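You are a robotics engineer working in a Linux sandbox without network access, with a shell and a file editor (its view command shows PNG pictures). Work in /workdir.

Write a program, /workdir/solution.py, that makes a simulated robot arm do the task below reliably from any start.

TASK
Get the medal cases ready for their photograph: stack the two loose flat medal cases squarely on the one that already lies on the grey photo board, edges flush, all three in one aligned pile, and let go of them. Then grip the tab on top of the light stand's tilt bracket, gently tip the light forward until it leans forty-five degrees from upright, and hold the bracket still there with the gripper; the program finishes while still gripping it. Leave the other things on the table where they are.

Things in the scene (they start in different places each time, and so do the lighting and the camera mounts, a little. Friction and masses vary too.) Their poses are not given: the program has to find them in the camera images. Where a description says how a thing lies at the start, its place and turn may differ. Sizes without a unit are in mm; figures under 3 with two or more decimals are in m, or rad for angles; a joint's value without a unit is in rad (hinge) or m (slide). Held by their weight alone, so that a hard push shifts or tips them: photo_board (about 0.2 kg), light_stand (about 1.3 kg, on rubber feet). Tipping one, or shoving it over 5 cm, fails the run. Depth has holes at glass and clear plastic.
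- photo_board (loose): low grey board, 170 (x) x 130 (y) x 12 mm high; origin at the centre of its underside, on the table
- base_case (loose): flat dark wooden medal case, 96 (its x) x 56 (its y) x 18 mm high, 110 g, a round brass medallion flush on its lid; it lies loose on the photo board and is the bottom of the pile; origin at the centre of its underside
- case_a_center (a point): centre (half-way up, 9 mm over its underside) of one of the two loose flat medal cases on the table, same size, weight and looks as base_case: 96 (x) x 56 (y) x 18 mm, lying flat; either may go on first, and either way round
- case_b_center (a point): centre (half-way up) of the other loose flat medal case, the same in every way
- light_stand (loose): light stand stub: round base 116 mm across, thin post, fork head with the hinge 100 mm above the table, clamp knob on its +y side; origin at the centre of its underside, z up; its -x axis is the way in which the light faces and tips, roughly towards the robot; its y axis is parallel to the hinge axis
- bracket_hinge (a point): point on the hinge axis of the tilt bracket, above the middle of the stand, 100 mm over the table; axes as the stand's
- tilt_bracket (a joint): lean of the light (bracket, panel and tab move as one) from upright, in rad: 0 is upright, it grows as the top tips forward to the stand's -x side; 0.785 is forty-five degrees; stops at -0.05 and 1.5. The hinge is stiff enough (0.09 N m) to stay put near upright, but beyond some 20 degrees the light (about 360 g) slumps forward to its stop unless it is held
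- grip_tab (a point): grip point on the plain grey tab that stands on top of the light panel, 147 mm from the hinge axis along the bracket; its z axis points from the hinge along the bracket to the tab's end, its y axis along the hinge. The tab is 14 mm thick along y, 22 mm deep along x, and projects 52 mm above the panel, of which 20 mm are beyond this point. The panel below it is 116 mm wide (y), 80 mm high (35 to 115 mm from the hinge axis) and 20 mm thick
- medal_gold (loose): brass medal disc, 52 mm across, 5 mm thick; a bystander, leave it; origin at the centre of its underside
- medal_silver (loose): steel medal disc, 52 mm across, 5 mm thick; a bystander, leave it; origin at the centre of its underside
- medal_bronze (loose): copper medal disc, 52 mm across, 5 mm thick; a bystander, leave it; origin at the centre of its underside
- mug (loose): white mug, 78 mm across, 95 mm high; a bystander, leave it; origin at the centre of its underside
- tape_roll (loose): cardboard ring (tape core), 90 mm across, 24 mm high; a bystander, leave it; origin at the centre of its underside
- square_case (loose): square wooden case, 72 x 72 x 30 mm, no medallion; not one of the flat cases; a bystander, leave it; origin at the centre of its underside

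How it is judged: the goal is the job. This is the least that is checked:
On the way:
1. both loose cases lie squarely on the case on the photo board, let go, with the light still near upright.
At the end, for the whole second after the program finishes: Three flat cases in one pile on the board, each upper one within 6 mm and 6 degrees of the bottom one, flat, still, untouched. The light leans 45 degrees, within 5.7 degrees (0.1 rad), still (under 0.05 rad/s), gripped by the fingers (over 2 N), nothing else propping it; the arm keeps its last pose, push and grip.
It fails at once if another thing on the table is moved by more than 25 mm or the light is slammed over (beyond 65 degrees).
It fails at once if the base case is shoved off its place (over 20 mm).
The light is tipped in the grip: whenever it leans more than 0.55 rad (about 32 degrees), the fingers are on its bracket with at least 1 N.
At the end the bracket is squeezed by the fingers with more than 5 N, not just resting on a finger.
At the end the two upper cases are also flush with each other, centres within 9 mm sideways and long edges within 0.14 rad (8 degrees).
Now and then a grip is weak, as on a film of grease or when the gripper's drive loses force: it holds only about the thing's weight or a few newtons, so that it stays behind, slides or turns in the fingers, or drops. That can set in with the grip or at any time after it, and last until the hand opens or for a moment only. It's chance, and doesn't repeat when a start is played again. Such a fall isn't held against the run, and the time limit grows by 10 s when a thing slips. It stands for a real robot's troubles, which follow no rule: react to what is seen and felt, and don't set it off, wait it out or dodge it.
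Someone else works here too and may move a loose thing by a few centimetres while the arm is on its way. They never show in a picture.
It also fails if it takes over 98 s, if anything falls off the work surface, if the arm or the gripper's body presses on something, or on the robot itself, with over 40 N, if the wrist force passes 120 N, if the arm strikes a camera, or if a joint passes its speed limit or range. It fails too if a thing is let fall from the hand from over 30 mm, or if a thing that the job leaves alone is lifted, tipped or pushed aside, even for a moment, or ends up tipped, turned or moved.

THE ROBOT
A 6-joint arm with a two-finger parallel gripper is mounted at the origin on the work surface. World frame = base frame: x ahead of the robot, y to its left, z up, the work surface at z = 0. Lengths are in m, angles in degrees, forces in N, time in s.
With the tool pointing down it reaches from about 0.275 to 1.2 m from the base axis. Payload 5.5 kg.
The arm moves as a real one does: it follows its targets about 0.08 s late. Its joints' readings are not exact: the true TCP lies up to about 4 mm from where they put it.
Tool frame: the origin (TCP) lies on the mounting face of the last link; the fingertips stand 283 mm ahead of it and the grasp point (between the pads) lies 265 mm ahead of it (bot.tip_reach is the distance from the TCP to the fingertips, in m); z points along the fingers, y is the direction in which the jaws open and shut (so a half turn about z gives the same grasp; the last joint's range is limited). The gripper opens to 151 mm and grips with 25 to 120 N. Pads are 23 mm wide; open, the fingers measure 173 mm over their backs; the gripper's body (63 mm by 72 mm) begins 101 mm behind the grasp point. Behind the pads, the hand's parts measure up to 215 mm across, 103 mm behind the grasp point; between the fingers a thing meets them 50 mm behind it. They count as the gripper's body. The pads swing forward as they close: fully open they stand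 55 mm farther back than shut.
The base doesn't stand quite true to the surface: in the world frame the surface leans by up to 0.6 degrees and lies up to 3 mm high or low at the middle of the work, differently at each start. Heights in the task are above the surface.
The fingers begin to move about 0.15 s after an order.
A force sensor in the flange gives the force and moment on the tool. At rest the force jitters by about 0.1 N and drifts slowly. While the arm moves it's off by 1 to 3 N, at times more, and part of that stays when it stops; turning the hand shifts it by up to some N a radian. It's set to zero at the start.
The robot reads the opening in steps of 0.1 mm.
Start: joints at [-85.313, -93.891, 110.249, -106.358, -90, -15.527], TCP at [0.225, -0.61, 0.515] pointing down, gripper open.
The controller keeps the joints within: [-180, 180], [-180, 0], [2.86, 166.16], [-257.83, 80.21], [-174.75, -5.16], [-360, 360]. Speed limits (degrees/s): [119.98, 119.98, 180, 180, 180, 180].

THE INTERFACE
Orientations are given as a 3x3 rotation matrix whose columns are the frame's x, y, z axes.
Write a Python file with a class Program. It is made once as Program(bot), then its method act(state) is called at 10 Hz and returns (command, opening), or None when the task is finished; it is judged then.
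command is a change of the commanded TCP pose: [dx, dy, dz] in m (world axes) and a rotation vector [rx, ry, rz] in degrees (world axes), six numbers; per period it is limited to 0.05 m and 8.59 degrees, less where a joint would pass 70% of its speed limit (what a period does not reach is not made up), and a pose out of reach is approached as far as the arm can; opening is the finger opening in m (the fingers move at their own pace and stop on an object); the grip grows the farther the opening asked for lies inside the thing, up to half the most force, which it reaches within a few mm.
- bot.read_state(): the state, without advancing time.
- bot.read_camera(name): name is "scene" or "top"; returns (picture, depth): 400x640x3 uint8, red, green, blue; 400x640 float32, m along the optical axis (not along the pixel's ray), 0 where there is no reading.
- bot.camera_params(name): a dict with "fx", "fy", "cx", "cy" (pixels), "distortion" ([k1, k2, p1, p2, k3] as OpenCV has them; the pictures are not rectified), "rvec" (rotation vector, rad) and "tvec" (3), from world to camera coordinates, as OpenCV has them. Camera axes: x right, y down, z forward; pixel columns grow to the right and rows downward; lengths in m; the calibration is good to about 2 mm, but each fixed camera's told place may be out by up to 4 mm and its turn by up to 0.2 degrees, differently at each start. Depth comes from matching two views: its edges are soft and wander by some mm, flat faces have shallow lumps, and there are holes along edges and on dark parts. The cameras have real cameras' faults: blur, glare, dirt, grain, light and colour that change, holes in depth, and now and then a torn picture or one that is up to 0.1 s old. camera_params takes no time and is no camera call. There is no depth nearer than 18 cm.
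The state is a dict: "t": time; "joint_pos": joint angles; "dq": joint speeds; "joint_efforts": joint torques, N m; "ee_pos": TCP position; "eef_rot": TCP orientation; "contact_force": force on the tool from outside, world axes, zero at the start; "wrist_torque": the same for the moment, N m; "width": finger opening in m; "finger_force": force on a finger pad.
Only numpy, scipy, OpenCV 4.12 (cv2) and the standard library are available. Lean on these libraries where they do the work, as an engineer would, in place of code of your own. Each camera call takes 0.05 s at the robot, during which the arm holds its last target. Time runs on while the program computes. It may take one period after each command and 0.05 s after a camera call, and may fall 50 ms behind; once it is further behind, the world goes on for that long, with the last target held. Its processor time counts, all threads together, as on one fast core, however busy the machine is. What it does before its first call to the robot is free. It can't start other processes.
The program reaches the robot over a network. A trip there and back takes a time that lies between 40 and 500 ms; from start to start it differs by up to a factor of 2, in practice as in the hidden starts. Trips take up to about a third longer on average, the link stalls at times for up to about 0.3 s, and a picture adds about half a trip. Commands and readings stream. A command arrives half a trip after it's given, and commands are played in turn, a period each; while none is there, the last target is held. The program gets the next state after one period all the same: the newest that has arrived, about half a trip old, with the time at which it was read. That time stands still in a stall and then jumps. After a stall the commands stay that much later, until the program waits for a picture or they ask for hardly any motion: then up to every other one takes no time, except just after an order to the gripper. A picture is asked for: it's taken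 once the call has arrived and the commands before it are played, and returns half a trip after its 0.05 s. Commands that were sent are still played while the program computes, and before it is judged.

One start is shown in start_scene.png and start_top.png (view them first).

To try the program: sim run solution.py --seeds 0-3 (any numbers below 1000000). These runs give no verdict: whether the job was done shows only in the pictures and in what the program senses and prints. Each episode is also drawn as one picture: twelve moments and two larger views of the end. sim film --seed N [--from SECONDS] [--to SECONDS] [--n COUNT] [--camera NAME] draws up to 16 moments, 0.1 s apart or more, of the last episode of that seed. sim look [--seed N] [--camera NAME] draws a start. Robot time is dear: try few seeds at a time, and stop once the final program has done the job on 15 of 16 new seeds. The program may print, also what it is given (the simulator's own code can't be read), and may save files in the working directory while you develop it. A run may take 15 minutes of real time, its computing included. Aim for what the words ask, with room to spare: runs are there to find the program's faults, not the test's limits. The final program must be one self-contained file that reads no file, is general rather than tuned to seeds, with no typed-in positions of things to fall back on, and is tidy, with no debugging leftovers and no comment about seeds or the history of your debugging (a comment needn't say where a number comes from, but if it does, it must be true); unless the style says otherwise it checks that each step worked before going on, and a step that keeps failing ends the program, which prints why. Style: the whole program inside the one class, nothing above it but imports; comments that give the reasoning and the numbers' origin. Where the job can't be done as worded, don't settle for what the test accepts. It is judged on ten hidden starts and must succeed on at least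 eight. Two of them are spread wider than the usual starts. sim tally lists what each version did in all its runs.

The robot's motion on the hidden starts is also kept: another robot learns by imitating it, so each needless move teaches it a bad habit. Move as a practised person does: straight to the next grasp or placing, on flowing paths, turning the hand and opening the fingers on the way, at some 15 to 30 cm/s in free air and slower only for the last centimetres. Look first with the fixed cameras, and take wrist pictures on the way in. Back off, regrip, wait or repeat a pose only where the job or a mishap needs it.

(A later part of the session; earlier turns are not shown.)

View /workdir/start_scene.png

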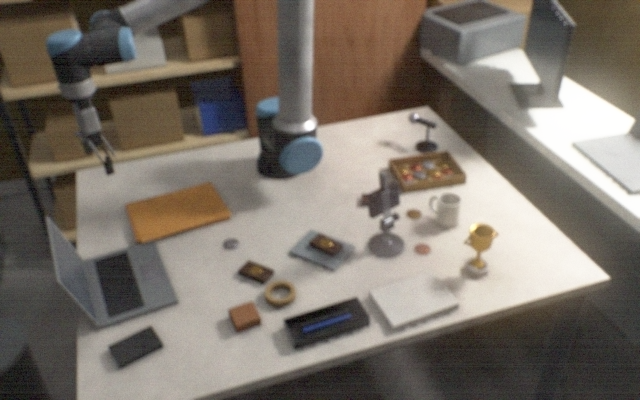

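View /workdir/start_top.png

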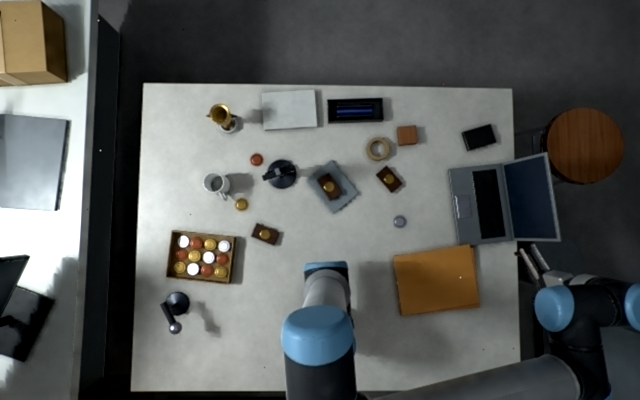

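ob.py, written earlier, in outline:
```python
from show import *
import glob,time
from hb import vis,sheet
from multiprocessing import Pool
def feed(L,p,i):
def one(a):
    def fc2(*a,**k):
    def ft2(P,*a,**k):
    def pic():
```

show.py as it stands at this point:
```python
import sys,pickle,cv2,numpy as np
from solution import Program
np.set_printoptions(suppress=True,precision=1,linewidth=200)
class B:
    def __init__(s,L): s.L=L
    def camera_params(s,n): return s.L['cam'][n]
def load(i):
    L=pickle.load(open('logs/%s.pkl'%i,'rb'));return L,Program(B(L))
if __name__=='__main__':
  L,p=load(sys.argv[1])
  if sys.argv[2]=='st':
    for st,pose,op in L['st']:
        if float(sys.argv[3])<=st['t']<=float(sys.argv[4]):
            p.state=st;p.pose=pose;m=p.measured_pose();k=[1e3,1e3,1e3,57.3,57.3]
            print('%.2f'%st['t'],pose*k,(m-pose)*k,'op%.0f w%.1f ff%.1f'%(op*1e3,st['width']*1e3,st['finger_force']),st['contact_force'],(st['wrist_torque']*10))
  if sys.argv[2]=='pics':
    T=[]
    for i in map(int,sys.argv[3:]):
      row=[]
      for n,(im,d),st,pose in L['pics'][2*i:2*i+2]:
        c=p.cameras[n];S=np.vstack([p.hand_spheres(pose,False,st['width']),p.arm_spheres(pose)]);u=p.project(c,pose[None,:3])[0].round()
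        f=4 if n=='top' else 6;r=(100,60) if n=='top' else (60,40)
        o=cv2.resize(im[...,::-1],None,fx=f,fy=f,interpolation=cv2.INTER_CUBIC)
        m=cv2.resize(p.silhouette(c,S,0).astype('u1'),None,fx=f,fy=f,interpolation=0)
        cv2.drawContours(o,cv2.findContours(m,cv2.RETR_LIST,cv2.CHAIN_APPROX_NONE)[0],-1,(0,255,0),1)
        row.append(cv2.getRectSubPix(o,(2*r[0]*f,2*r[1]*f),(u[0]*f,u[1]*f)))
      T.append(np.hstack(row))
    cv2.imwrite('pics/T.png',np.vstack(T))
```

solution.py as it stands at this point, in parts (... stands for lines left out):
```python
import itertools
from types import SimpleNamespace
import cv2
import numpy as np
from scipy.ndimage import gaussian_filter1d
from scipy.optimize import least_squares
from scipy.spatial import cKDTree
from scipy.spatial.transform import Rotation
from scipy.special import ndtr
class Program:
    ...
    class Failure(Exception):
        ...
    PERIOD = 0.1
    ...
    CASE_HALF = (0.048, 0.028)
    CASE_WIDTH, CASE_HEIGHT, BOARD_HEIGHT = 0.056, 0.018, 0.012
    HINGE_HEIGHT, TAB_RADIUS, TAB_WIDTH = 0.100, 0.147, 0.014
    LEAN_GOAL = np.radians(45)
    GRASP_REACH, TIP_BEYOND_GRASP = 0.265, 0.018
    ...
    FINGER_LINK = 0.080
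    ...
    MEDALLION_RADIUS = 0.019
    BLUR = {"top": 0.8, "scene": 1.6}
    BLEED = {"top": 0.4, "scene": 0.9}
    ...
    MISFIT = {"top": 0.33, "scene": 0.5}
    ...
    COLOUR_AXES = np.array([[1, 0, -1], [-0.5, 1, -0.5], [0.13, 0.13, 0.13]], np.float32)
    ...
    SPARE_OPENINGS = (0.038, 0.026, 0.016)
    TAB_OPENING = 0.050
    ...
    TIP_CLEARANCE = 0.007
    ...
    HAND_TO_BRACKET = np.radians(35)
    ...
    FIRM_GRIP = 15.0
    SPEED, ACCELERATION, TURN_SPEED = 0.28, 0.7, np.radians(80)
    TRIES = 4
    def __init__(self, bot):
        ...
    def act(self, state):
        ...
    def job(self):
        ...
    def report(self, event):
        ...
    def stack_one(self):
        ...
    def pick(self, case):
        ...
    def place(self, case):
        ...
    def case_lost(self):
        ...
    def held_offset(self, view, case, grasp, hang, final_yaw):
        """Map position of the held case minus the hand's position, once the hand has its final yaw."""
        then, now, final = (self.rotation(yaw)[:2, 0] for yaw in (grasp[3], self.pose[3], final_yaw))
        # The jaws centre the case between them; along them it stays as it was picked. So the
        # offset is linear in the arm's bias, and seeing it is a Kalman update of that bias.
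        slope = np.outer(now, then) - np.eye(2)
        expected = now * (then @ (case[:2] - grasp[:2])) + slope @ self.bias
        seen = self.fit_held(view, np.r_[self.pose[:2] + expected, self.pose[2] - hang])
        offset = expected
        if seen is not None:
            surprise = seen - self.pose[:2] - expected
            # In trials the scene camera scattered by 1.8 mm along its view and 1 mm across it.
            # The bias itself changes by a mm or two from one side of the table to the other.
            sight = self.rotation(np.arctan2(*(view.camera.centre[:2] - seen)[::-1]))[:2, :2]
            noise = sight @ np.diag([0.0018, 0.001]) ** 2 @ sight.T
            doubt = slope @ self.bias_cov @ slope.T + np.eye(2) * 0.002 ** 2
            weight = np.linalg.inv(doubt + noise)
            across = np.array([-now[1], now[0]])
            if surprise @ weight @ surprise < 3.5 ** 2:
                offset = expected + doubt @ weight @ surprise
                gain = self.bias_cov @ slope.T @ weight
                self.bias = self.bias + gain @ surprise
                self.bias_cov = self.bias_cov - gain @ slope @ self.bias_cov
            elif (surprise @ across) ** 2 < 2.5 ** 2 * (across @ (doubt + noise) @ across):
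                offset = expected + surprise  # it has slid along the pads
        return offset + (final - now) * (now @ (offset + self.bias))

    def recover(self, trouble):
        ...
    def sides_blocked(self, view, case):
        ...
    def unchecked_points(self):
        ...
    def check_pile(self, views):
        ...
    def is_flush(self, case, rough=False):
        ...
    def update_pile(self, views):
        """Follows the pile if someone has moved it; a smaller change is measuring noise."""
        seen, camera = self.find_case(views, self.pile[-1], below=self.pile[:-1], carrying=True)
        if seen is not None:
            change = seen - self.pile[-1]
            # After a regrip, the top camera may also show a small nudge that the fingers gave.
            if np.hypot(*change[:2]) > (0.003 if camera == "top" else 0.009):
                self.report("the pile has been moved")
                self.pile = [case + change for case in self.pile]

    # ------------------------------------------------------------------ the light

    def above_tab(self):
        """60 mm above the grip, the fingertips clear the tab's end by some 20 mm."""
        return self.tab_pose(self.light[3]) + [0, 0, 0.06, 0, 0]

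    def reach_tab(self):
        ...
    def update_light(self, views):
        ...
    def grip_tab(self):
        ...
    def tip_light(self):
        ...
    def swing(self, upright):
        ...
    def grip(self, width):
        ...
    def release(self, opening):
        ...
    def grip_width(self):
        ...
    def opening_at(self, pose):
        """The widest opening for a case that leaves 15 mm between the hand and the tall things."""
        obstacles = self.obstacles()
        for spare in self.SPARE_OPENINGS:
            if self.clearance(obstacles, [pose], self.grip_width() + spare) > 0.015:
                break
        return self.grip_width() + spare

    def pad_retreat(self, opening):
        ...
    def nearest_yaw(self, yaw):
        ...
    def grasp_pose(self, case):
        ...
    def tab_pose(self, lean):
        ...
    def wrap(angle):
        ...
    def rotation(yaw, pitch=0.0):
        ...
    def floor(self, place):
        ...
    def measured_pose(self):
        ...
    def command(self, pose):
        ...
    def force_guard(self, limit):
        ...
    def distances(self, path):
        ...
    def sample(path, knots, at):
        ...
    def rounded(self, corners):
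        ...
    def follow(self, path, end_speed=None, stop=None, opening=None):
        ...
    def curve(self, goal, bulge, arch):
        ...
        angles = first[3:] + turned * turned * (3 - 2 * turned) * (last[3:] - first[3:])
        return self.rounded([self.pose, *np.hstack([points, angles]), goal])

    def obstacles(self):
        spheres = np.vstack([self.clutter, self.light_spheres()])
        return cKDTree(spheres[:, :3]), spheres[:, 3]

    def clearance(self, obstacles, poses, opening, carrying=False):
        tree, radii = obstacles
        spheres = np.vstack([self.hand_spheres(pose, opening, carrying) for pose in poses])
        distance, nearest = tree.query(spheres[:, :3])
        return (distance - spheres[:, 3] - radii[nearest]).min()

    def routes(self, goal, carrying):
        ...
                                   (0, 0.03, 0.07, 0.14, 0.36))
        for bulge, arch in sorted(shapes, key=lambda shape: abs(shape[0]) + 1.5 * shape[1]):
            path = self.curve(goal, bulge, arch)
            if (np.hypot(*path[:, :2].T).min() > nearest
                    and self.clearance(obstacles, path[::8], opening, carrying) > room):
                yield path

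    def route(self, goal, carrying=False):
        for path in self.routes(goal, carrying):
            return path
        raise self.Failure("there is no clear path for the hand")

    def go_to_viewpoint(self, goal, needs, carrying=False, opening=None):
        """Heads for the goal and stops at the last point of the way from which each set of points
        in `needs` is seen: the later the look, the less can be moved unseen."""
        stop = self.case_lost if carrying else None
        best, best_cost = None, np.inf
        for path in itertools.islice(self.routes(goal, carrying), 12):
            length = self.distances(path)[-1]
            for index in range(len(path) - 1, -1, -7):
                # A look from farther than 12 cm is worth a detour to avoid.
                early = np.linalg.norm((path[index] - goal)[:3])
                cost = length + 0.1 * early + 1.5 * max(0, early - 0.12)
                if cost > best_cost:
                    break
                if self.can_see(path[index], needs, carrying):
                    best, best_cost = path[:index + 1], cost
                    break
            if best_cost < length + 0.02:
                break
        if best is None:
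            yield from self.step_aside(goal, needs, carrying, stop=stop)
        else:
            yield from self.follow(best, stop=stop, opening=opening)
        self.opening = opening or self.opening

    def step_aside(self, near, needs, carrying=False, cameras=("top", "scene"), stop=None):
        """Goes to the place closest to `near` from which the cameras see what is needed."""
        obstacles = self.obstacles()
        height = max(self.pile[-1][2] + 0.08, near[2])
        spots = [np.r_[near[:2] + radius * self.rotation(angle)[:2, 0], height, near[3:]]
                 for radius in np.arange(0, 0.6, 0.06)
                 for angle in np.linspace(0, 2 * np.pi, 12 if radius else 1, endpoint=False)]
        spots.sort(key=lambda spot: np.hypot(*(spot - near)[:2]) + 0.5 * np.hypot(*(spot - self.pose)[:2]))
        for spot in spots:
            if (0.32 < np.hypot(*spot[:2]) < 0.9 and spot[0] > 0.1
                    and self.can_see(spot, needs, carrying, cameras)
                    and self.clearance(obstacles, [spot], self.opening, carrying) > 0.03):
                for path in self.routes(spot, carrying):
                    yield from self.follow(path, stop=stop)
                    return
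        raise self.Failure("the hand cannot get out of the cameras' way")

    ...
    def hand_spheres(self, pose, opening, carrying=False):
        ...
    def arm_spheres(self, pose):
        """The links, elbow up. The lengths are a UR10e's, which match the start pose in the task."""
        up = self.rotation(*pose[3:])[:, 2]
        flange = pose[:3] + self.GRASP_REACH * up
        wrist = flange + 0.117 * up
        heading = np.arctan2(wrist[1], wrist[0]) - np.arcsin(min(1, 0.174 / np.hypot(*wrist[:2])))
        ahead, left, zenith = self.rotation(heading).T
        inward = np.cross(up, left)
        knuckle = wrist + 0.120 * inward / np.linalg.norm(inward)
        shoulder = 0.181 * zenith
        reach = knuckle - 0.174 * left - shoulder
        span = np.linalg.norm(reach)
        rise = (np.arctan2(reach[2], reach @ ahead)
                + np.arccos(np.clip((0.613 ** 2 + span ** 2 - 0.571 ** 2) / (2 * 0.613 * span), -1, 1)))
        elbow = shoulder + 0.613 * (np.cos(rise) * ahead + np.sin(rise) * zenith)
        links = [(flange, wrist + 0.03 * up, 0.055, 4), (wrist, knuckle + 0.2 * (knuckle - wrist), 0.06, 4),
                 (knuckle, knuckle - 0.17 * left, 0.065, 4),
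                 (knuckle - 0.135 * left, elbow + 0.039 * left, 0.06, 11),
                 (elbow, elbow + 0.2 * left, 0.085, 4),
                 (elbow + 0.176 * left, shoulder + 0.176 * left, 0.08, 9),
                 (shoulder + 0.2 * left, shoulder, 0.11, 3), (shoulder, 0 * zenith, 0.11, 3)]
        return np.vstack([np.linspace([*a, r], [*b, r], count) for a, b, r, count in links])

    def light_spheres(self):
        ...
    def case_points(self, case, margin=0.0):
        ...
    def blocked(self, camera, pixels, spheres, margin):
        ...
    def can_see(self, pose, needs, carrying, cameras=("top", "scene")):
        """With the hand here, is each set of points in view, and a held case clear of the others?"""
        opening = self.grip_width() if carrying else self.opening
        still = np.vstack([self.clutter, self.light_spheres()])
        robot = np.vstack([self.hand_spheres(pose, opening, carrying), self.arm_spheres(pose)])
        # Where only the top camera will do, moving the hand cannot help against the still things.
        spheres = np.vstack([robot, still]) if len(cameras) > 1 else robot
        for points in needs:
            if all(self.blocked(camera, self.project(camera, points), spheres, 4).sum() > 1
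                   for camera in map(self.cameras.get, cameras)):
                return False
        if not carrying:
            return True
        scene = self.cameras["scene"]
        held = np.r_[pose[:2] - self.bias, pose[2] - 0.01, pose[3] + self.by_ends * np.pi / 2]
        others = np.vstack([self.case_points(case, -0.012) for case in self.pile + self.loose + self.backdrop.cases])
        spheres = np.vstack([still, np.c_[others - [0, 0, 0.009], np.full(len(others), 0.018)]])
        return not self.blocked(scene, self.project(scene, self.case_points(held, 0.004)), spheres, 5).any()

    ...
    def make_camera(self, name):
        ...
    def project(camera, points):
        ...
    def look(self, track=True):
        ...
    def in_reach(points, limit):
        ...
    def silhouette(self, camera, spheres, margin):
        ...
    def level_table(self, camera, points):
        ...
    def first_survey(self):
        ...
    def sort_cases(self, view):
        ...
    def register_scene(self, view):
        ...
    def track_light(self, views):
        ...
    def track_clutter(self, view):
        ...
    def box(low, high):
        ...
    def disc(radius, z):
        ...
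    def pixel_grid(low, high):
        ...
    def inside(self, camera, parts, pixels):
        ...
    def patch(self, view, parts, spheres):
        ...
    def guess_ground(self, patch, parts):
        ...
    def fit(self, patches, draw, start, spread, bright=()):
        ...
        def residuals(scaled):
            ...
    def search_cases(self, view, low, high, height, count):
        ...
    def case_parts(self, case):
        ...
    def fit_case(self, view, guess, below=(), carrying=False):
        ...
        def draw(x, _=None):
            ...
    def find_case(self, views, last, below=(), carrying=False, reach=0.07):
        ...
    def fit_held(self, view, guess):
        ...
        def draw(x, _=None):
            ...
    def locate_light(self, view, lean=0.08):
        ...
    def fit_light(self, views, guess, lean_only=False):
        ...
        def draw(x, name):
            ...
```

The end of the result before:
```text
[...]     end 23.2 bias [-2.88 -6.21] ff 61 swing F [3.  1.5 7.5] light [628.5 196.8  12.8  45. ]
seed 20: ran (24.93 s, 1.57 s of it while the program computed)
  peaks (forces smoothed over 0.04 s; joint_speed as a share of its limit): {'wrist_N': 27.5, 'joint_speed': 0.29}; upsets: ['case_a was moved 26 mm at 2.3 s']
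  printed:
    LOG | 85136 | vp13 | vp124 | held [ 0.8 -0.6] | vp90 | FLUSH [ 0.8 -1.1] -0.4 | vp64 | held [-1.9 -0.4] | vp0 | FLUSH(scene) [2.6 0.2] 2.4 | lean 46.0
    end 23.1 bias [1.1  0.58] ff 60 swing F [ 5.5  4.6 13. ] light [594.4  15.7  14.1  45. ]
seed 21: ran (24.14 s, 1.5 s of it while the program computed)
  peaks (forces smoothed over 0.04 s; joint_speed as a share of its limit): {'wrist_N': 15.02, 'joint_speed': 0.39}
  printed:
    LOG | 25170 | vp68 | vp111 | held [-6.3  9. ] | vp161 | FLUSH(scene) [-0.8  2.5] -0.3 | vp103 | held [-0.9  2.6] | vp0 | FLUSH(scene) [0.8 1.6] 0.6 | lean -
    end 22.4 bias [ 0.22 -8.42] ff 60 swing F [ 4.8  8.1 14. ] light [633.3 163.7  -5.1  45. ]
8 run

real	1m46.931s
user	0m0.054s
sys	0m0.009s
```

```bash
cd /workdir; cat > r3.py <<'E'
from ob import *
L=pickle.load(open('logs/14484.pkl','rb'));p=Program(B(L));feed(L,p,0);p.first_survey();p.state=L['st'][-1][0]
print(p.pile[0]*K,[c*K for c in p.loose],p.light*KL)
p.pose=L['st'][-1][1];p.loose=p.loose[1:];g=p.grasp_pose(p.loose[0]);ob=p.obstacles();print(p.pose*np.r_[K,1],g*np.r_[K,1],L['st'][-1][2])
for op in(.094,.082,.072): print(op,p.clearance(ob,[p.pose],op),p.clearance(ob,[g],op))
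for b in(0,.05,-.05,.1,-.1):
    path=p.curve(g,b,0);print(b,np.hypot(*path[:,:2].T).min(),np.array([p.clearance(ob,[q],p.opening_at(g)) for q in path[::8]])*1e3)
for i,t in((26876,10.4),(40727,8.5),(85136,2.3)):
    L=pickle.load(open(f'logs/{i}.pkl','rb'));p=Program(B(L));feed(L,p,0);p.first_survey()
    p.state=min((s[0] for s in L['st']),key=lambda s:abs(s['t']-t));m=p.measured_pose();print(i,[np.linalg.norm(c[:3]-m[:3]).round(3) for c in p.loose],[round(s[2]['t'],1) for s in L['pics'][::2]])
E
python3 r3.py; python3 show.py 25170 st 18.6 23 | cut -c1-150
```

```bash
cd /workdir; ls -t pics | head -8; cp $(ls -t pics/film_*_17.png | head -1) pics/S.png
```

View /workdir/pics/S.png

```text
[ 498.  -184.6   28.1  112.4] [array([ 411.5, -297.5,   15.4,  142.9]), array([543.8, 101.5,  18.3,  19.8])] [549.2 -35.4 -40.5   5.5]
[482.3 100.2 126.1  19.8   0. ] [543.8 101.5  20.2  19.8   0. ] 0.094
0.094 0.04056466929368158 0.016208733513538333
0.082 0.04574302922725816 0.02214000992364605
0.072 0.050241881099499064 0.0246385853267617
0 0.49258675550553993 [40.6 29.4 19.3 11.6  7.7  6.5  6.8 10.8 12.4 16.2]
0.05 0.49258675550553993 [40.6 46.7 48.8 47.6 43.1 35.2 26.6 18.  11.5 11.5 12.4 16.2]
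-0.05 0.49258675550553993 [ 40.6  27.   12.5  -0.3  -7.9 -10.6 -10.5  -5.7   2.8  10.   12.3  16.2]
0.1 0.49258675550553993 [40.6 49.8 57.8 66.5 74.6 79.  76.4 67.3 55.9 43.2 30.9 18.7 12.6 11.1 14.3]
-0.1 0.49180586790391084 [ 40.6  28.6  16.9   3.  -10.  -20.1 -28.9 -26.2 -25.2 -20.9 -15.6  -5.9   6.   10.3  14.3]
26876 [np.float64(0.308), np.float64(0.274)] [0.2, 4.1, 7.6, 11.0, 15.6, 20.1, 25.0]
40727 [np.float64(0.327), np.float64(0.213)] [0.2, 3.9, 7.4, 11.0, 15.6, 19.5, 24.1]
85136 [np.float64(0.256), np.float64(0.675)] [0.2, 3.6, 6.5, 10.7, 15.0, 18.7, 23.3]
18.63 [ 615.9  156.9  267.9 -185.1  -28.1] [  0.2   0.   32.8 360.    0. ] op50 w49.9 ff0.0 [-3.6 -1.9  2. ] [ -1.5 -14.9  -1.6]
18.72 [ 615.9  156.9  259.7 -185.1  -28.1] [  0.2   0.   33.  360.    0. ] op50 w49.9 ff0.0 [-2.5 -2.4  2. ] [ -1.2 -14.7  -1.5]
18.83 [ 615.9  156.9  254.4 -185.1  -28.1] [  0.1  -0.   22.7 360.    0. ] op50 w49.9 ff0.0 [-2.1 -3.9  0.1] [ -1.6 -15.4  -1.6]
18.93 [ 615.9  156.9  249.1 -185.1  -28.1] [ -0.1   0.   16.9 360.   -0. ] op50 w49.9 ff0.0 [-2.2 -3.  -1. ] [ -1.7 -16.   -1.5]
19.03 [ 615.9  156.9  246.4 -185.1  -28.1] [ -0.2   0.   11.5 360.   -0. ] op50 w49.9 ff0.0 [-1.8 -3.   0.7] [ -1.6 -15.6  -1.5]
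19.13 [ 615.9  156.9  246.4 -185.1  -28.1] [ -0.1   0.    6.5 360.   -0. ] op6 w49.9 ff0.0 [-3.  -2.8  0.7] [ -1.4 -15.4  -1.6]
19.23 [ 615.9  156.9  246.4 -185.1  -28.1] [ -0.1   0.    2.4 360.   -0. ] op6 w49.9 ff0.0 [-2.  -2.7  0.3] [ -1.5 -15.7  -1.7]
19.32 [ 615.9  156.9  246.4 -185.1  -28.1] [ -0.1   0.    0.1 360.   -0. ] op6 w49.9 ff0.0 [-2.7 -3.2  0.4] [ -1.5 -15.6  -1.5]
19.43 [ 615.9  156.9  246.4 -185.1  -28.1] [ -0.    0.   -0.1 360.   -0. ] op6 w45.0 ff0.0 [-2.5 -2.9  0.3] [ -1.4 -15.6  -1.5]
19.53 [ 615.9  156.9  246.4 -185.1  -28.1] [ -0.   0.  -0. 360.  -0.] op6 w27.7 ff0.0 [-2.5 -2.6  0.7] [ -1.5 -15.3  -1.5]
19.63 [ 614.8  157.1  246.5 -185.1  -27.6] [  1.2  -0.    0.  360.   -0.5] op6 w12.4 ff42.4 [-2.6  5.4 14.7] [ 27.9  10.5 -15.2]
19.73 [ 612.5  157.4  246.2 -185.1  -26.7] [  3.6  -0.2   0.6 360.   -1.4] op6 w11.6 ff59.6 [-2.7  0.8  6.3] [11.6 -5.1 -7.3]
19.83 [ 609.   157.7  245.7 -185.1  -25.3] [  6.7  -0.4   1.  360.   -2.6] op6 w11.6 ff59.8 [-2.   0.5  6.1] [10.8 -6.  -7.1]
19.93 [ 604.4  158.1  244.9 -185.1  -23.5] [  9.9  -0.7   1.7 360.   -3.8] op6 w11.6 ff59.6 [-1.7  0.   4.3] [ 9.8 -7.7 -6.4]
20.02 [ 598.7  158.7  243.6 -185.1  -21.2] [ 13.3  -1.    2.6 360.   -5.2] op6 w11.6 ff59.6 [-1.5 -0.3  4.2] [ 9.4 -8.7 -6.2]
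20.13 [ 593.   159.2  242.1 -185.1  -18.9] [ 14.9  -1.2   3.5 360.   -5.9] op6 w11.6 ff59.5 [-2.2  0.1  3.3] [ 9.4 -7.3 -5.6]
20.23 [ 587.4  159.7  240.4 -185.1  -16.6] [ 16.1  -1.3   4.4 360.   -6.4] op6 w11.6 ff59.6 [-2.2  0.2  4.2] [ 9.9 -5.2 -5.7]
20.33 [ 581.9  160.3  238.4 -185.1  -14.3] [ 15.5  -1.2   5.  360.   -6.3] op6 w11.6 ff59.5 [-2.2  0.3  3.6] [ 9.3 -4.7 -4.9]
20.43 [ 576.5  160.8  236.2 -185.1  -12.1] [ 15.2  -1.2   5.6 360.   -6.3] op6 w11.6 ff59.5 [-2.3 -0.2  3.5] [ 9.7 -2.8 -4.3]
20.53 [ 571.1  161.3  233.9 -185.1   -9.8] [ 15.   -1.1   6.3 360.   -6.3] op6 w11.6 ff59.6 [-2.5 -0.2  4.7] [10.3 -0.2 -4. ]
20.63 [ 565.9  161.7  231.3 -185.1   -7.5] [ 14.7  -1.1   6.9 360.   -6.3] op6 w11.6 ff59.7 [-2.5 -0.7  5.1] [11.1  2.6 -3.6]
20.73 [ 560.8  162.2  228.5 -185.1   -5.2] [ 14.4  -1.    7.4 360.   -6.3] op6 w11.6 ff59.8 [-3.1 -0.1  5.4] [11.8  5.6 -3.3]
20.83 [ 555.7  162.7  225.5 -185.1   -2.9] [ 14.1  -1.1   8.  360.   -6.3] op6 w11.6 ff59.8 [-3.3  1.2  5.6] [12.1  7.8 -2.6]
20.93 [ 550.8  163.2  222.4 -185.1   -0.6] [ 13.8  -1.    8.6 360.   -6.3] op6 w11.6 ff59.9 [-3.3 -0.2  6.1] [12.4 11.2 -2.3]
21.03 [ 546.1  163.6  219.  -185.1    1.7] [ 13.4  -1.    9.  360.   -6.3] op6 w11.6 ff60.0 [-4.6  1.5  7.3] [12.6 14.4 -1.5]
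21.12 [ 541.5  164.1  215.5 -185.1    4. ] [ 13.5  -1.    9.8 360.   -6.5] op6 w11.6 ff60.1 [-4.9  0.9  7.5] [12.6 17.3 -1.3]
21.23 [ 537.5  164.5  212.3 -185.1    6. ] [ 12.2  -0.9   9.6 360.   -6. ] op6 w11.6 ff60.2 [-5.3  1.   8.6] [12.5 20.6 -0.7]
21.33 [ 534.3  164.8  209.5 -185.1    7.7] [ 10.6  -0.7   8.9 360.   -5.4] op6 w11.6 ff60.3 [-6.5 -0.   8. ] [11.5 22.6 -0. ]
21.43 [ 531.9  165.   207.4 -185.1    8.9] [  8.5  -0.5   7.5 360.   -4.4] op6 w11.6 ff60.3 [-7.3  0.8  7.6] [11.1 23.8  0.4]
21.53 [ 530.3  165.2  205.9 -185.1    9.8] [  6.2  -0.3   5.8 360.   -3.4] op6 w11.6 ff60.2 [-7.5 -0.   6.5] [10.8 23.7  1. ]
21.63 [ 529.6  165.3  205.3 -185.1   10.2] [  3.9  -0.1   3.8 360.   -2.2] op6 w11.6 ff60.0 [-6.5 -0.2  5.6] [ 9.8 21.9  1.2]
21.73 [ 529.7  165.3  205.4 -185.1   10.1] [  1.6   0.1   1.7 360.   -1. ] op6 w11.6 ff60.0 [-5.9  0.6  5.5] [ 9.6 20.9  1.4]
21.83 [ 529.9  165.3  205.7 -185.1   10. ] [ -0.    0.2   0.1 360.   -0.2] op6 w11.6 ff59.9 [-5.7  0.1  4. ] [ 9.5 20.   1.3]
21.93 [ 529.9  165.3  205.7 -185.1   10. ] [ -0.5   0.2  -0.4 360.    0.1] op6 w11.6 ff59.8 [-4.9 -0.4  3.9] [ 9.4 18.9  1.5]
22.03 [ 529.9  165.3  205.7 -185.1   10. ] [ -0.5   0.2  -0.3 360.    0.1] op6 w11.6 ff59.5 [-3.9 -0.7  2.3] [ 8.1 17.4  1.5]
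22.13 [ 529.9  165.3  205.7 -185.1   10. ] [ -0.2   0.1  -0.1 360.   -0. ] op6 w11.6 ff59.5 [-3.6 -1.2  1.9] [ 7.6 16.4  1.2]
22.23 [ 529.9  165.3  205.7 -185.1   10. ] [ -0.2   0.2  -0.1 360.   -0. ] op6 w11.6 ff59.5 [-3.6 -0.9  1.6] [ 7.3 16.6  1.4]
22.33 [ 529.9  165.3  205.7 -185.1   10. ] [ -0.2   0.2  -0.1 360.   -0. ] op6 w11.6 ff59.5 [-3.7 -1.   1.7] [ 7.4 16.7  1.3]
22.43 [ 529.9  165.3  205.7 -185.1   10. ] [ -0.2   0.2  -0.1 360.   -0. ] op6 w11.6 ff59.5 [-3.7 -0.9  1.8] [ 7.1 16.7  1.3]
```

```text
film_35_21.png
film_35_20.png
film_35_19.png
film_35_18.png
film_35_17.png
film_35_16.png
film_35_14.png
film_35_11.png
```

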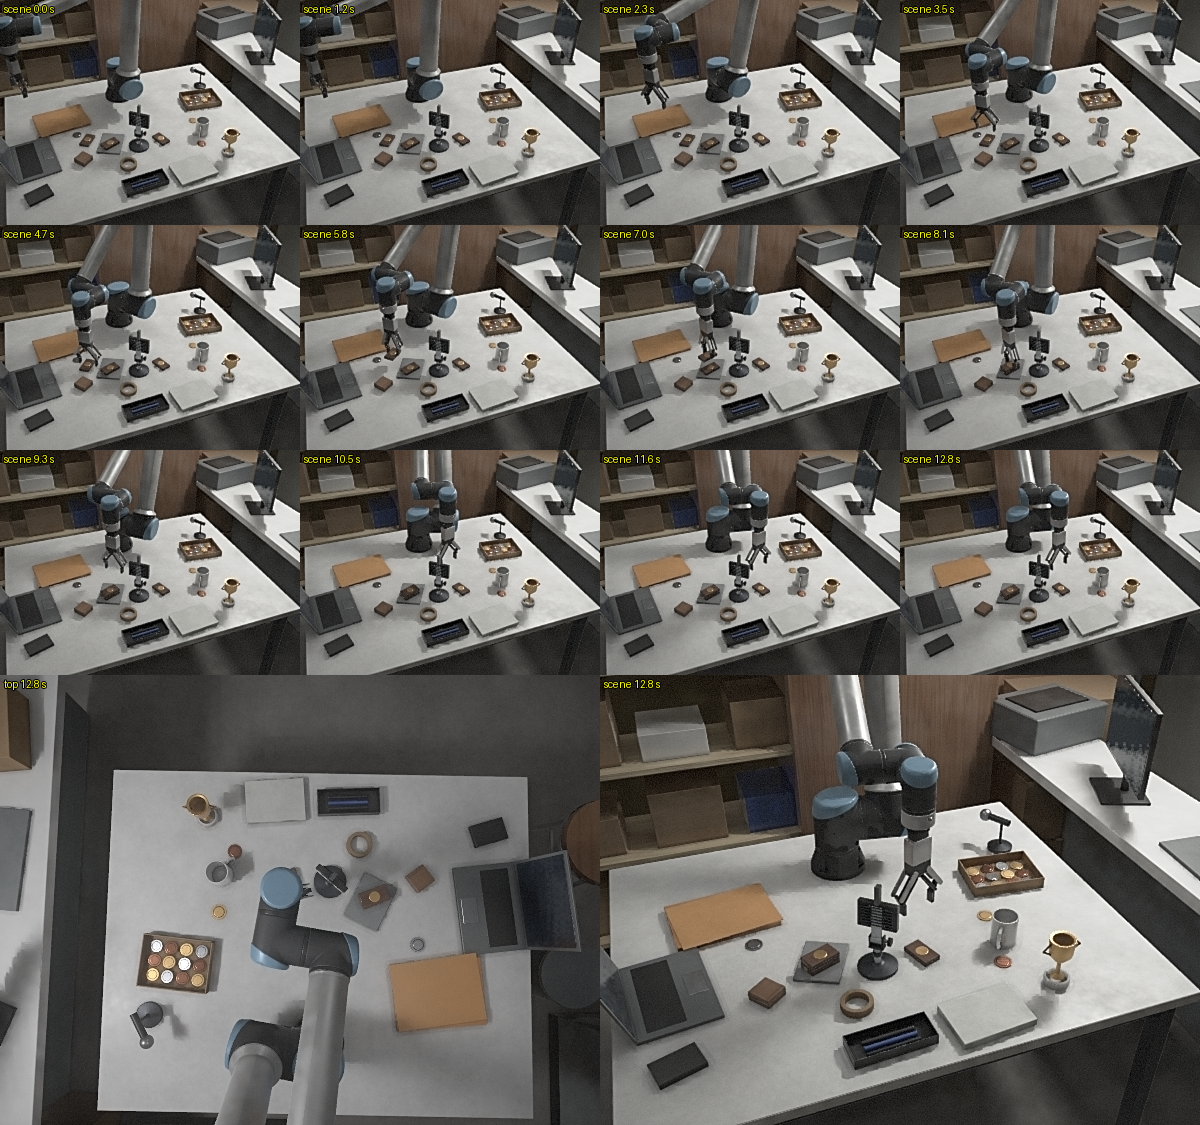

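```bash
cd /workdir; cat > r4.py <<'E'
from ob import *
def one(f):
    L=pickle.load(open(f,'rb'));p=Program(B(L));feed(L,p,0);p.first_survey();base=p.pile[0].copy();R=[];T=[];ft=p.fit;last=[]
    def ft2(P,*a,**k):
        last[:]=P;return ft(P,*a,**k)
    p.fit=ft2
    H=L.get('held') or [dict(pic=2,respic=3,held=dict(drop=.00194),rel=next(a[1] for a,b in zip(L['st'],L['st'][1:]) if a[2]<.05 and b[2]>.06))]
    for n,h in enumerate(H):
        feed(L,p,h['respic']);V=p.look(track=False);r=p.find_case({'top':V['top']},base+[0,0,.018*(n+1),0])[0]
        if r is None: continue
        feed(L,p,h['pic']);V=p.look(track=False);q=p.pose;tr=r[:2]-h['rel'][:2];g=np.r_[q[:2]+[0,.002],q[2]-h['held']['drop']-.0007]
        x=p.fit_held(V['scene'],g);l=last[0];G=l.ground;l.pixels=l.grid[l.used]
        R.append([*((x-q[:2]-tr)*1e3),((abs(G[:,0])>.12)).mean()*10,(G[:,2]<.29).mean()*10,abs(p.wrap(q[3]-h['rel'][3]))*57.3,np.linalg.norm((q-h['rel'])[:2])*1e2,n]);T.append(vis(p,l))
    return R,T
with Pool(4) as P: r=P.map(one,sorted(glob.glob('logs*/*.pkl')))
R=np.array(sum([a[0] for a in r],[]));T=sum([a[1] for a in r],[]);o=np.argsort(-np.hypot(*R[:,:2].T));print(R[o]);sheet([T[i] for i in o[:9]])
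E
OMP_NUM_THREADS=1 python3 r4.py
```

View /workdir/pics/T.png

```text
[[ 5.1 -2.9  0.   3.2 44.  15.3  0. ]
 [ 2.3 -3.1  0.   2.3 21.3 13.4  0. ]
 [ 3.8  0.9  0.   4.6 14.6  9.2  0. ]
 [ 3.  -0.5  0.   8.7 14.6  9.5  0. ]
 [ 1.6 -2.4  0.   1.2  6.   9.8  0. ]
 [-2.4 -1.5  0.   0.2  4.1  6.   1. ]
 [ 1.6 -2.4  1.2  3.1 23.3 13.7  0. ]
 [ 2.6 -1.1  0.   0.9 24.8  9.   0. ]
 [ 1.9 -1.9  0.   0.3  0.2  3.5  1. ]
 [-2.5 -0.8  0.   0.   0.3  6.   1. ]
 [-0.6 -2.5  0.   0.  17.7 16.1  1. ]
 [ 2.4 -0.8  0.   0.7  2.1  7.1  0. ]
 [-1.5 -1.8  0.   2.1 12.7  9.1  0. ]
 [ 0.9 -1.9  0.   0.9  1.3  5.2  1. ]
 [ 1.  -1.7  0.   2.4  9.7  8.   0. ]
 [ 1.8  0.   0.   0.5  0.8  6.6  0. ]
 [-1.1 -1.5  0.   0.   6.1 11.3  1. ]
 [-0.2 -1.7  0.   1.3  0.9 10.3  1. ]
 [ 1.5 -0.3  0.   1.   2.4  7.5  1. ]
 [ 1.1 -0.9  0.   0.6  5.4 10.2  0. ]
 [ 0.7 -1.2  0.   0.  13.2 16.1  1. ]
 [ 1.2 -0.6  0.   0.   0.   5.9  1. ]
 [-1.2 -0.1  0.   0.1  2.5  7.5  1. ]
 [-0.7 -1.   1.3  3.2  0.5  6.8  0. ]
 [-0.5  1.1  0.   1.7  8.7 12.2  0. ]
 [ 0.4 -1.1  0.   0.   6.8  8.7  1. ]
 [-0.3 -1.   0.   1.6 23.4  9.6  0. ]
 [ 0.8 -0.3  0.   0.   0.6  3.6  0. ]
 [-0.5 -0.7  0.   1.3  7.8 11.8  0. ]
 [ 0.6 -0.5  0.   0.8 15.3 10.1  0. ]
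 [-0.4 -0.5  0.   3.1  1.1 10.6  0. ]
 [-0.4  0.   0.   0.   1.2  6.3  1. ]
 [ 0.1 -0.4  0.   0.   5.9  9.   1. ]
 [ 0.2 -0.3  0.   0.   0.3  6.7  1. ]]
```

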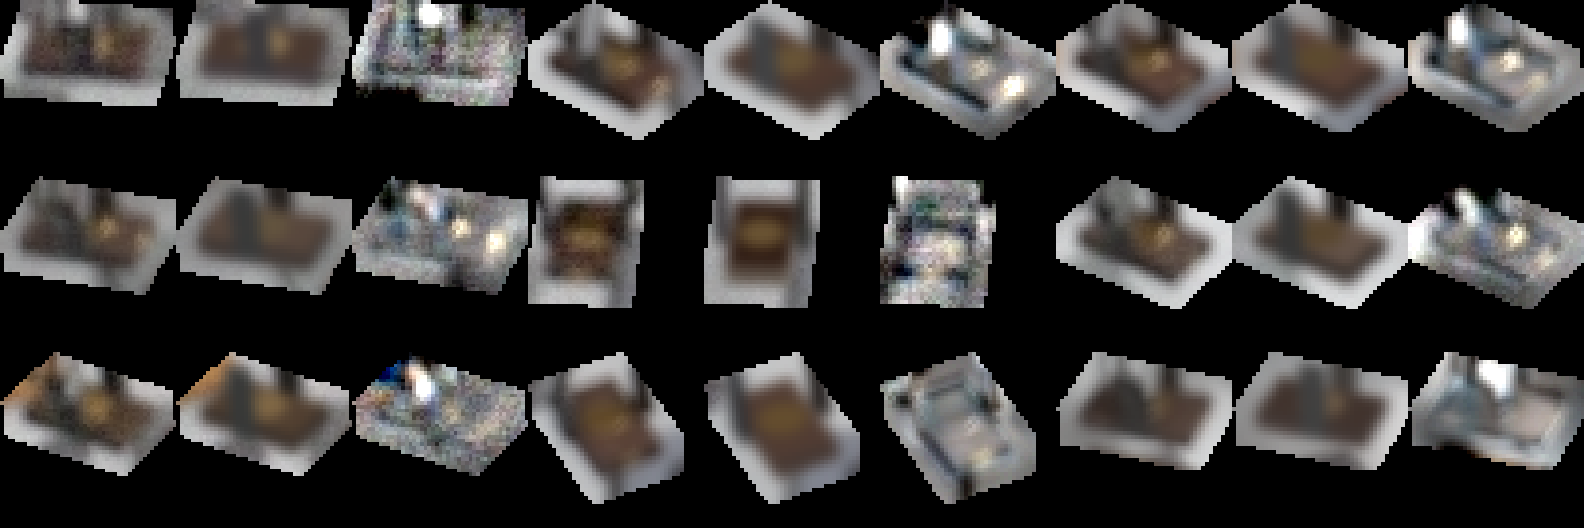

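```bash
cd /workdir; python3 - <<'E'
exec(open('ed.py').read())
B("    def clearance(self","    def route(self",'''    def clearances(self, obstacles, poses, opening, carrying=False):
        """The hand's distance from the obstacles in each of the poses."""
        tree, radii = obstacles
        spheres = np.vstack([self.hand_spheres(pose, opening, carrying) for pose in poses])
        distance, nearest = tree.query(spheres[:, :3])
        return (distance - spheres[:, 3] - radii[nearest]).reshape(len(poses), -1).min(1)

    def shaft_clearance(self, obstacles, pose, opening, carrying=False):
        """The least clearance on a straight descent to the pose."""
        return self.clearances(obstacles, pose + np.outer((0, 0.025, 0.05), np.eye(5)[2]), opening, carrying).min()

    def path_test(self, goal, carrying, room):
        """A test that a path keeps `room` from the tall things, or near its ends what those allow."""
        obstacles = self.obstacles()
        opening = self.grip_width() if carrying else self.opening
        ends = [(end[:2], self.shaft_clearance(obstacles, end, opening, carrying)) for end in (self.pose, goal)]
        # Pointing down, the arm reaches no nearer to its axis than 0.275 m.
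        nearest = min(0.297, np.hypot(*goal[:2]), np.hypot(*self.pose[:2])) - 0.002

        def is_clear(path):
            poses = path[::6]
            wanted = np.min([gap - 0.004 + 4 * room * np.hypot(*(poses[:, :2] - end).T) for end, gap in ends], 0)
            return (np.hypot(*path[:, :2].T).min() > nearest
                    and (self.clearances(obstacles, poses, opening, carrying) > np.minimum(wanted, room)).all())
        return is_clear

    def routes(self, goal, carrying):
        """Clear paths to the goal, the most direct first. Tight ones only come after all roomy ones."""
        shapes = itertools.product((0, 0.05, -0.05, 0.1, -0.1, 0.16, -0.16, 0.23, -0.23, 0.32, -0.32),
                                   (0, 0.03, 0.07, 0.14, 0.36))
        shapes = sorted(shapes, key=lambda shape: abs(shape[0]) + 1.5 * shape[1])
        for room in (0.025, 0.008):
            is_clear = self.path_test(goal, carrying, room)
            clear = filter(is_clear, (self.curve(goal, *shape) for shape in shapes))
            first = next(clear, None)
            if first is not None:
                return itertools.chain([first], clear), is_clear
        return [], None

''')
R('"""Clear paths to the goal, the most direct first. Tight ones only come after all roomy ones."""','"""Clear paths to the goal, the most direct first, and their test. They are only tight\n        if there is no roomy one."""')
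R("for path in self.routes(goal, carrying):\n            return path","for path in self.routes(goal, carrying)[0]:\n            return path")
R("for path in self.routes(spot, carrying):","for path in self.routes(spot, carrying)[0]:")
R("self.clearance(obstacles, [spot], self.opening, carrying) > 0.03","self.shaft_clearance(obstacles, spot, self.opening, carrying) > 0.03")
R("self.clearance(obstacles, [pose], self.grip_width() + spare) > 0.015","self.shaft_clearance(obstacles, pose, self.grip_width() + spare) > 0.015")
B("        for path in itertools.islice(self.routes(goal","        if best is None:",'''        paths, is_clear = self.routes(goal, carrying)
        for path in itertools.islice(paths, 12):
            length = self.distances(path)[-1]
            for index in range(len(path) - 1, -1, -7):
                # A look from farther than 12 cm is worth a detour to avoid.
                early = np.linalg.norm((path[index] - goal)[:3])
                cost = length + 0.1 * early + 1.5 * max(0, early - 0.12)
                if cost > best_cost:
                    break
                way = path[:index + 1].copy()
                turned, turn = way[-1, 3] - self.pose[3], goal[3] - self.pose[3]
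                if carrying and abs(turned) > 0.3 * abs(turn):
                    # A held case is measured best once it has its final turn.
                    way[:, 3] = self.pose[3] + (way[:, 3] - self.pose[3]) * turn / turned
                if self.can_see(way[-1], needs, carrying) and is_clear(way):
                    best, best_cost = way, cost
                    break
            if best_cost < length + 0.02:
                break
''')
B("        seen, camera = self.find_case(views, self.pile[-1], below=self.pile[:-1], carrying=True)","    # ------------------------------------------------------------------ the light",'''        seen, camera = self.find_case(views, self.pile[-1], below=self.pile[:-1], carrying=True)
        if seen is None:
            return
        change = seen - self.pile[-1]
        if np.hypot(*change[:2]) > 0.009:
            self.report("the pile has been moved")
            self.pile = [case + change for case in self.pile]
        elif camera == "top" and np.hypot(*change[:2]) > 0.002:
            self.pile[-1][:2] = seen[:2]

''')
R('"""Follows the pile if someone has moved it; a smaller change is measuring noise."""','"""Follows the pile if someone has moved it. Only the top camera can be trusted with a\n        change of a few mm, which is then the top case\'s alone."""')
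R("""            surprise = seen - self.pose[:2] - expected
            # In trials the scene camera scattered by 1.8 mm along its view and 1 mm across it.
            # The bias itself changes by a mm or two from one side of the table to the other.
            sight = self.rotation(np.arctan2(*(view.camera.centre[:2] - seen)[::-1]))[:2, :2]
            noise = sight @ np.diag([0.0018, 0.001]) ** 2 @ sight.T
""","""            # Against the top camera's view of the case once placed, this measurement scattered by
            # 1.6 mm along the line of sight and 1 mm across it, and read 0.9 mm to the left.
            sight = self.rotation(np.arctan2(*(view.camera.centre[:2] - seen)[::-1]))[:2, :2]
            surprise = seen + sight @ [0, 0.0009] - self.pose[:2] - expected
            noise = sight @ np.diag([0.0016, 0.001]) ** 2 @ sight.T
            # The bias itself changes by a mm or two from one side of the table to the other.
""")
R("""(flange, wrist + 0.03 * up, 0.055, 4), (wrist, knuckle + 0.2 * (knuckle - wrist), 0.06, 4),
                 (knuckle, knuckle - 0.17 * left, 0.065, 4),""","""(flange, wrist + 0.02 * up, 0.05, 4), (wrist, knuckle + 0.2 * (knuckle - wrist), 0.052, 5),
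                 (knuckle, knuckle - 0.16 * left, 0.06, 4),""")
R("self.project(camera, points), spheres, 4).sum() > 1","self.project(camera, points), spheres, 3).sum() > 1")
W()
E
cat solution.py dbg_tail.py > dbg.py; time sim run dbg.py --seeds 14,17,22-27 | grep -v drawn
```

```text
seed 14: ran (35.48 s, 2.01 s of it while the program computed)
  peaks (forces smoothed over 0.04 s; joint_speed as a share of its limit): {'wrist_N': 60.68, 'joint_speed': 0.41}
  printed:
    19.8 s: the case is not flush; setting it again
    LOG | 18698 | vp54 | vp130 | held [-2.2  4.2] | vp149 | FLUSH [-1.1 -0.1] 1.3 | vp64 | held [ 3.8 -1.5] | vp0 | FLUSH [-5.  -0.7] 3.3 | vp68 | vp68 | held [1.1 0.9] | vp0 | FLUSH [-2.8  0.3] -0.2 | lean -
    end 33.6 bias [-2.39 -3.93] ff 60 swing F [4.4 4.7 8.8] light [649.4 176.2  25.1  45. ]
seed 17: ran (25.77 s, 1.68 s of it while the program computed)
  peaks (forces smoothed over 0.04 s; joint_speed as a share of its limit): {'wrist_N': 40.93, 'joint_speed': 0.43}
  printed:
    LOG | 14484 | vp68 | vp59 | held [0.1 2.8] | vp53 | FLUSH [-2.3  0. ] -0.9 | vp68 | held [-3.6  2.4] | vp0 | FLUSH [-1.6  0.3] 0.1 | lean 45.3
    end 23.8 bias [-0.24 -4.59] ff 60 swing F [3.4 2.5 8.6] light [549.2 -35.4 -40.4  45. ]
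seed 22: ran (24.84 s, 1.58 s of it while the program computed)
  peaks (forces smoothed over 0.04 s; joint_speed as a share of its limit): {'wrist_N': 17.02, 'joint_speed': 0.47}
  printed:
    LOG | 80946 | vp81 | vp141 | held [-2.5  2.4] | vp0 | FLUSH [ 0.3 -1.3] 0.5 | vp222 | held [-1.2 -1.9] | vp0 | FLUSH [ 1.  -0.4] 1.6 | lean -
    end 23.1 bias [ 1.59 -1.84] ff 60 swing F [3.1 3.4 7.1] light [625.9  48.2 -17.6  45. ]
seed 23: ran (25.17 s, 1.78 s of it while the program computed)
  peaks (forces smoothed over 0.04 s; joint_speed as a share of its limit): {'wrist_N': 53.4, 'joint_speed': 0.34}; upsets: ['case_a was moved 27 mm at 6.2 s']
  printed:
    LOG | 74078 | vp68 | vp108 | held [-0.3  0.2] | vp168 | FLUSH [0.3 0.2] 0.2 | vp134 | held [ 4.  -0.9] | vp0 | FLUSH [-0.1 -0.2] -0.3 | lean -
    end 23.4 bias [-1.48  0.24] ff 60 swing F [ 4.5  4.2 11. ] light [664.5 -32.  -16.9  45. ]
seed 24: ran (25.12 s, 1.44 s of it while the program computed)
  peaks (forces smoothed over 0.04 s; joint_speed as a share of its limit): {'wrist_N': 17.32, 'joint_speed': 0.4}; upsets: ['case_a was moved 35 mm at 2.6 s']
  printed:
    LOG | 7797 | vp68 | vp119 | held [-15.5  12.1] | vp58 | FLUSH [-0.1 -2.4] 0.1 | vp81 | NOTFOUND | held [ 1.4 -0.4] | vp0 | FLUSH(scene) [ 1.7 -1.6] 1.6 | lean 44.3
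    end 23.2 bias [  3.04 -10.83] ff 60 swing F [ 4.5  3.9 10.7] light [552.1 117.1  14.5  45. ]
seed 25: ran (23.12 s, 1.34 s of it while the program computed)
  peaks (forces smoothed over 0.04 s; joint_speed as a share of its limit): {'wrist_N': 16.9, 'joint_speed': 0.46}
  printed:
    LOG | 96929 | vp54 | vp112 | held [3.  2.2] | vp149 | FLUSH(scene) [-3.   1.7] 6.0 | vp79 | held [2.7 0.1] | vp0 | FLUSH(scene) [-1.2  0.1] 2.6 | lean -
    end 21.5 bias [-0.35 -3.47] ff 60 swing F [3.3 3.4 7.2] light [637.8  56.2  14.5  45. ]
seed 26: ran (36.69 s, 2.43 s of it while the program computed)
  peaks (forces smoothed over 0.04 s; joint_speed as a share of its limit): {'wrist_N': 17.32, 'joint_speed': 0.4}
  printed:
    18.2 s: the case is not flush; setting it again
    22.5 s: the case stayed behind
    LOG | 71686 | vp81 | vp123 | held [-1.7  5.4] | vp149 | FLUSH [-2.3 -1.3] 0.2 | vp65 | held [1.4 1.1] | vp0 | FLUSH [-3.9 -1. ] 0.7 | vp83 | vp46 | vp57 | vp84 | held [0.4 1.2] | vp0 | FLUSH [-2.8 -1.6] 1.6 | lean -
    end 34.9 bias [ 0.51 -5.33] ff 60 swing F [ 4.   8.3 13.9] light [672.5 153.6  22.3  45. ]
seed 27: ran (26.51 s, 1.76 s of it while the program computed)
  peaks (forces smoothed over 0.04 s; joint_speed as a share of its limit): {'wrist_N': 17.0, 'joint_speed': 0.48}; upsets: ['case_a was moved 32 mm at 10.4 s']
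  printed:
    LOG | 85682 | vp0 | vp104 | held [-1.4  2.3] | vp76 | FLUSH [-2.7  0. ] 0.8 | vp101 | held [-2.7  0.2] | vp0 | FLUSH(scene) [ 1.7 -0.8] -1.7 | lean 45.9
    end 24.6 bias [ 1.52 -2.17] ff 59 swing F [ 6.2  4.6 12. ] light [525.3 189.1  12.2  45. ]
8 run

real	2m2.144s
user	0m0.050s
sys	0m0.012s
```

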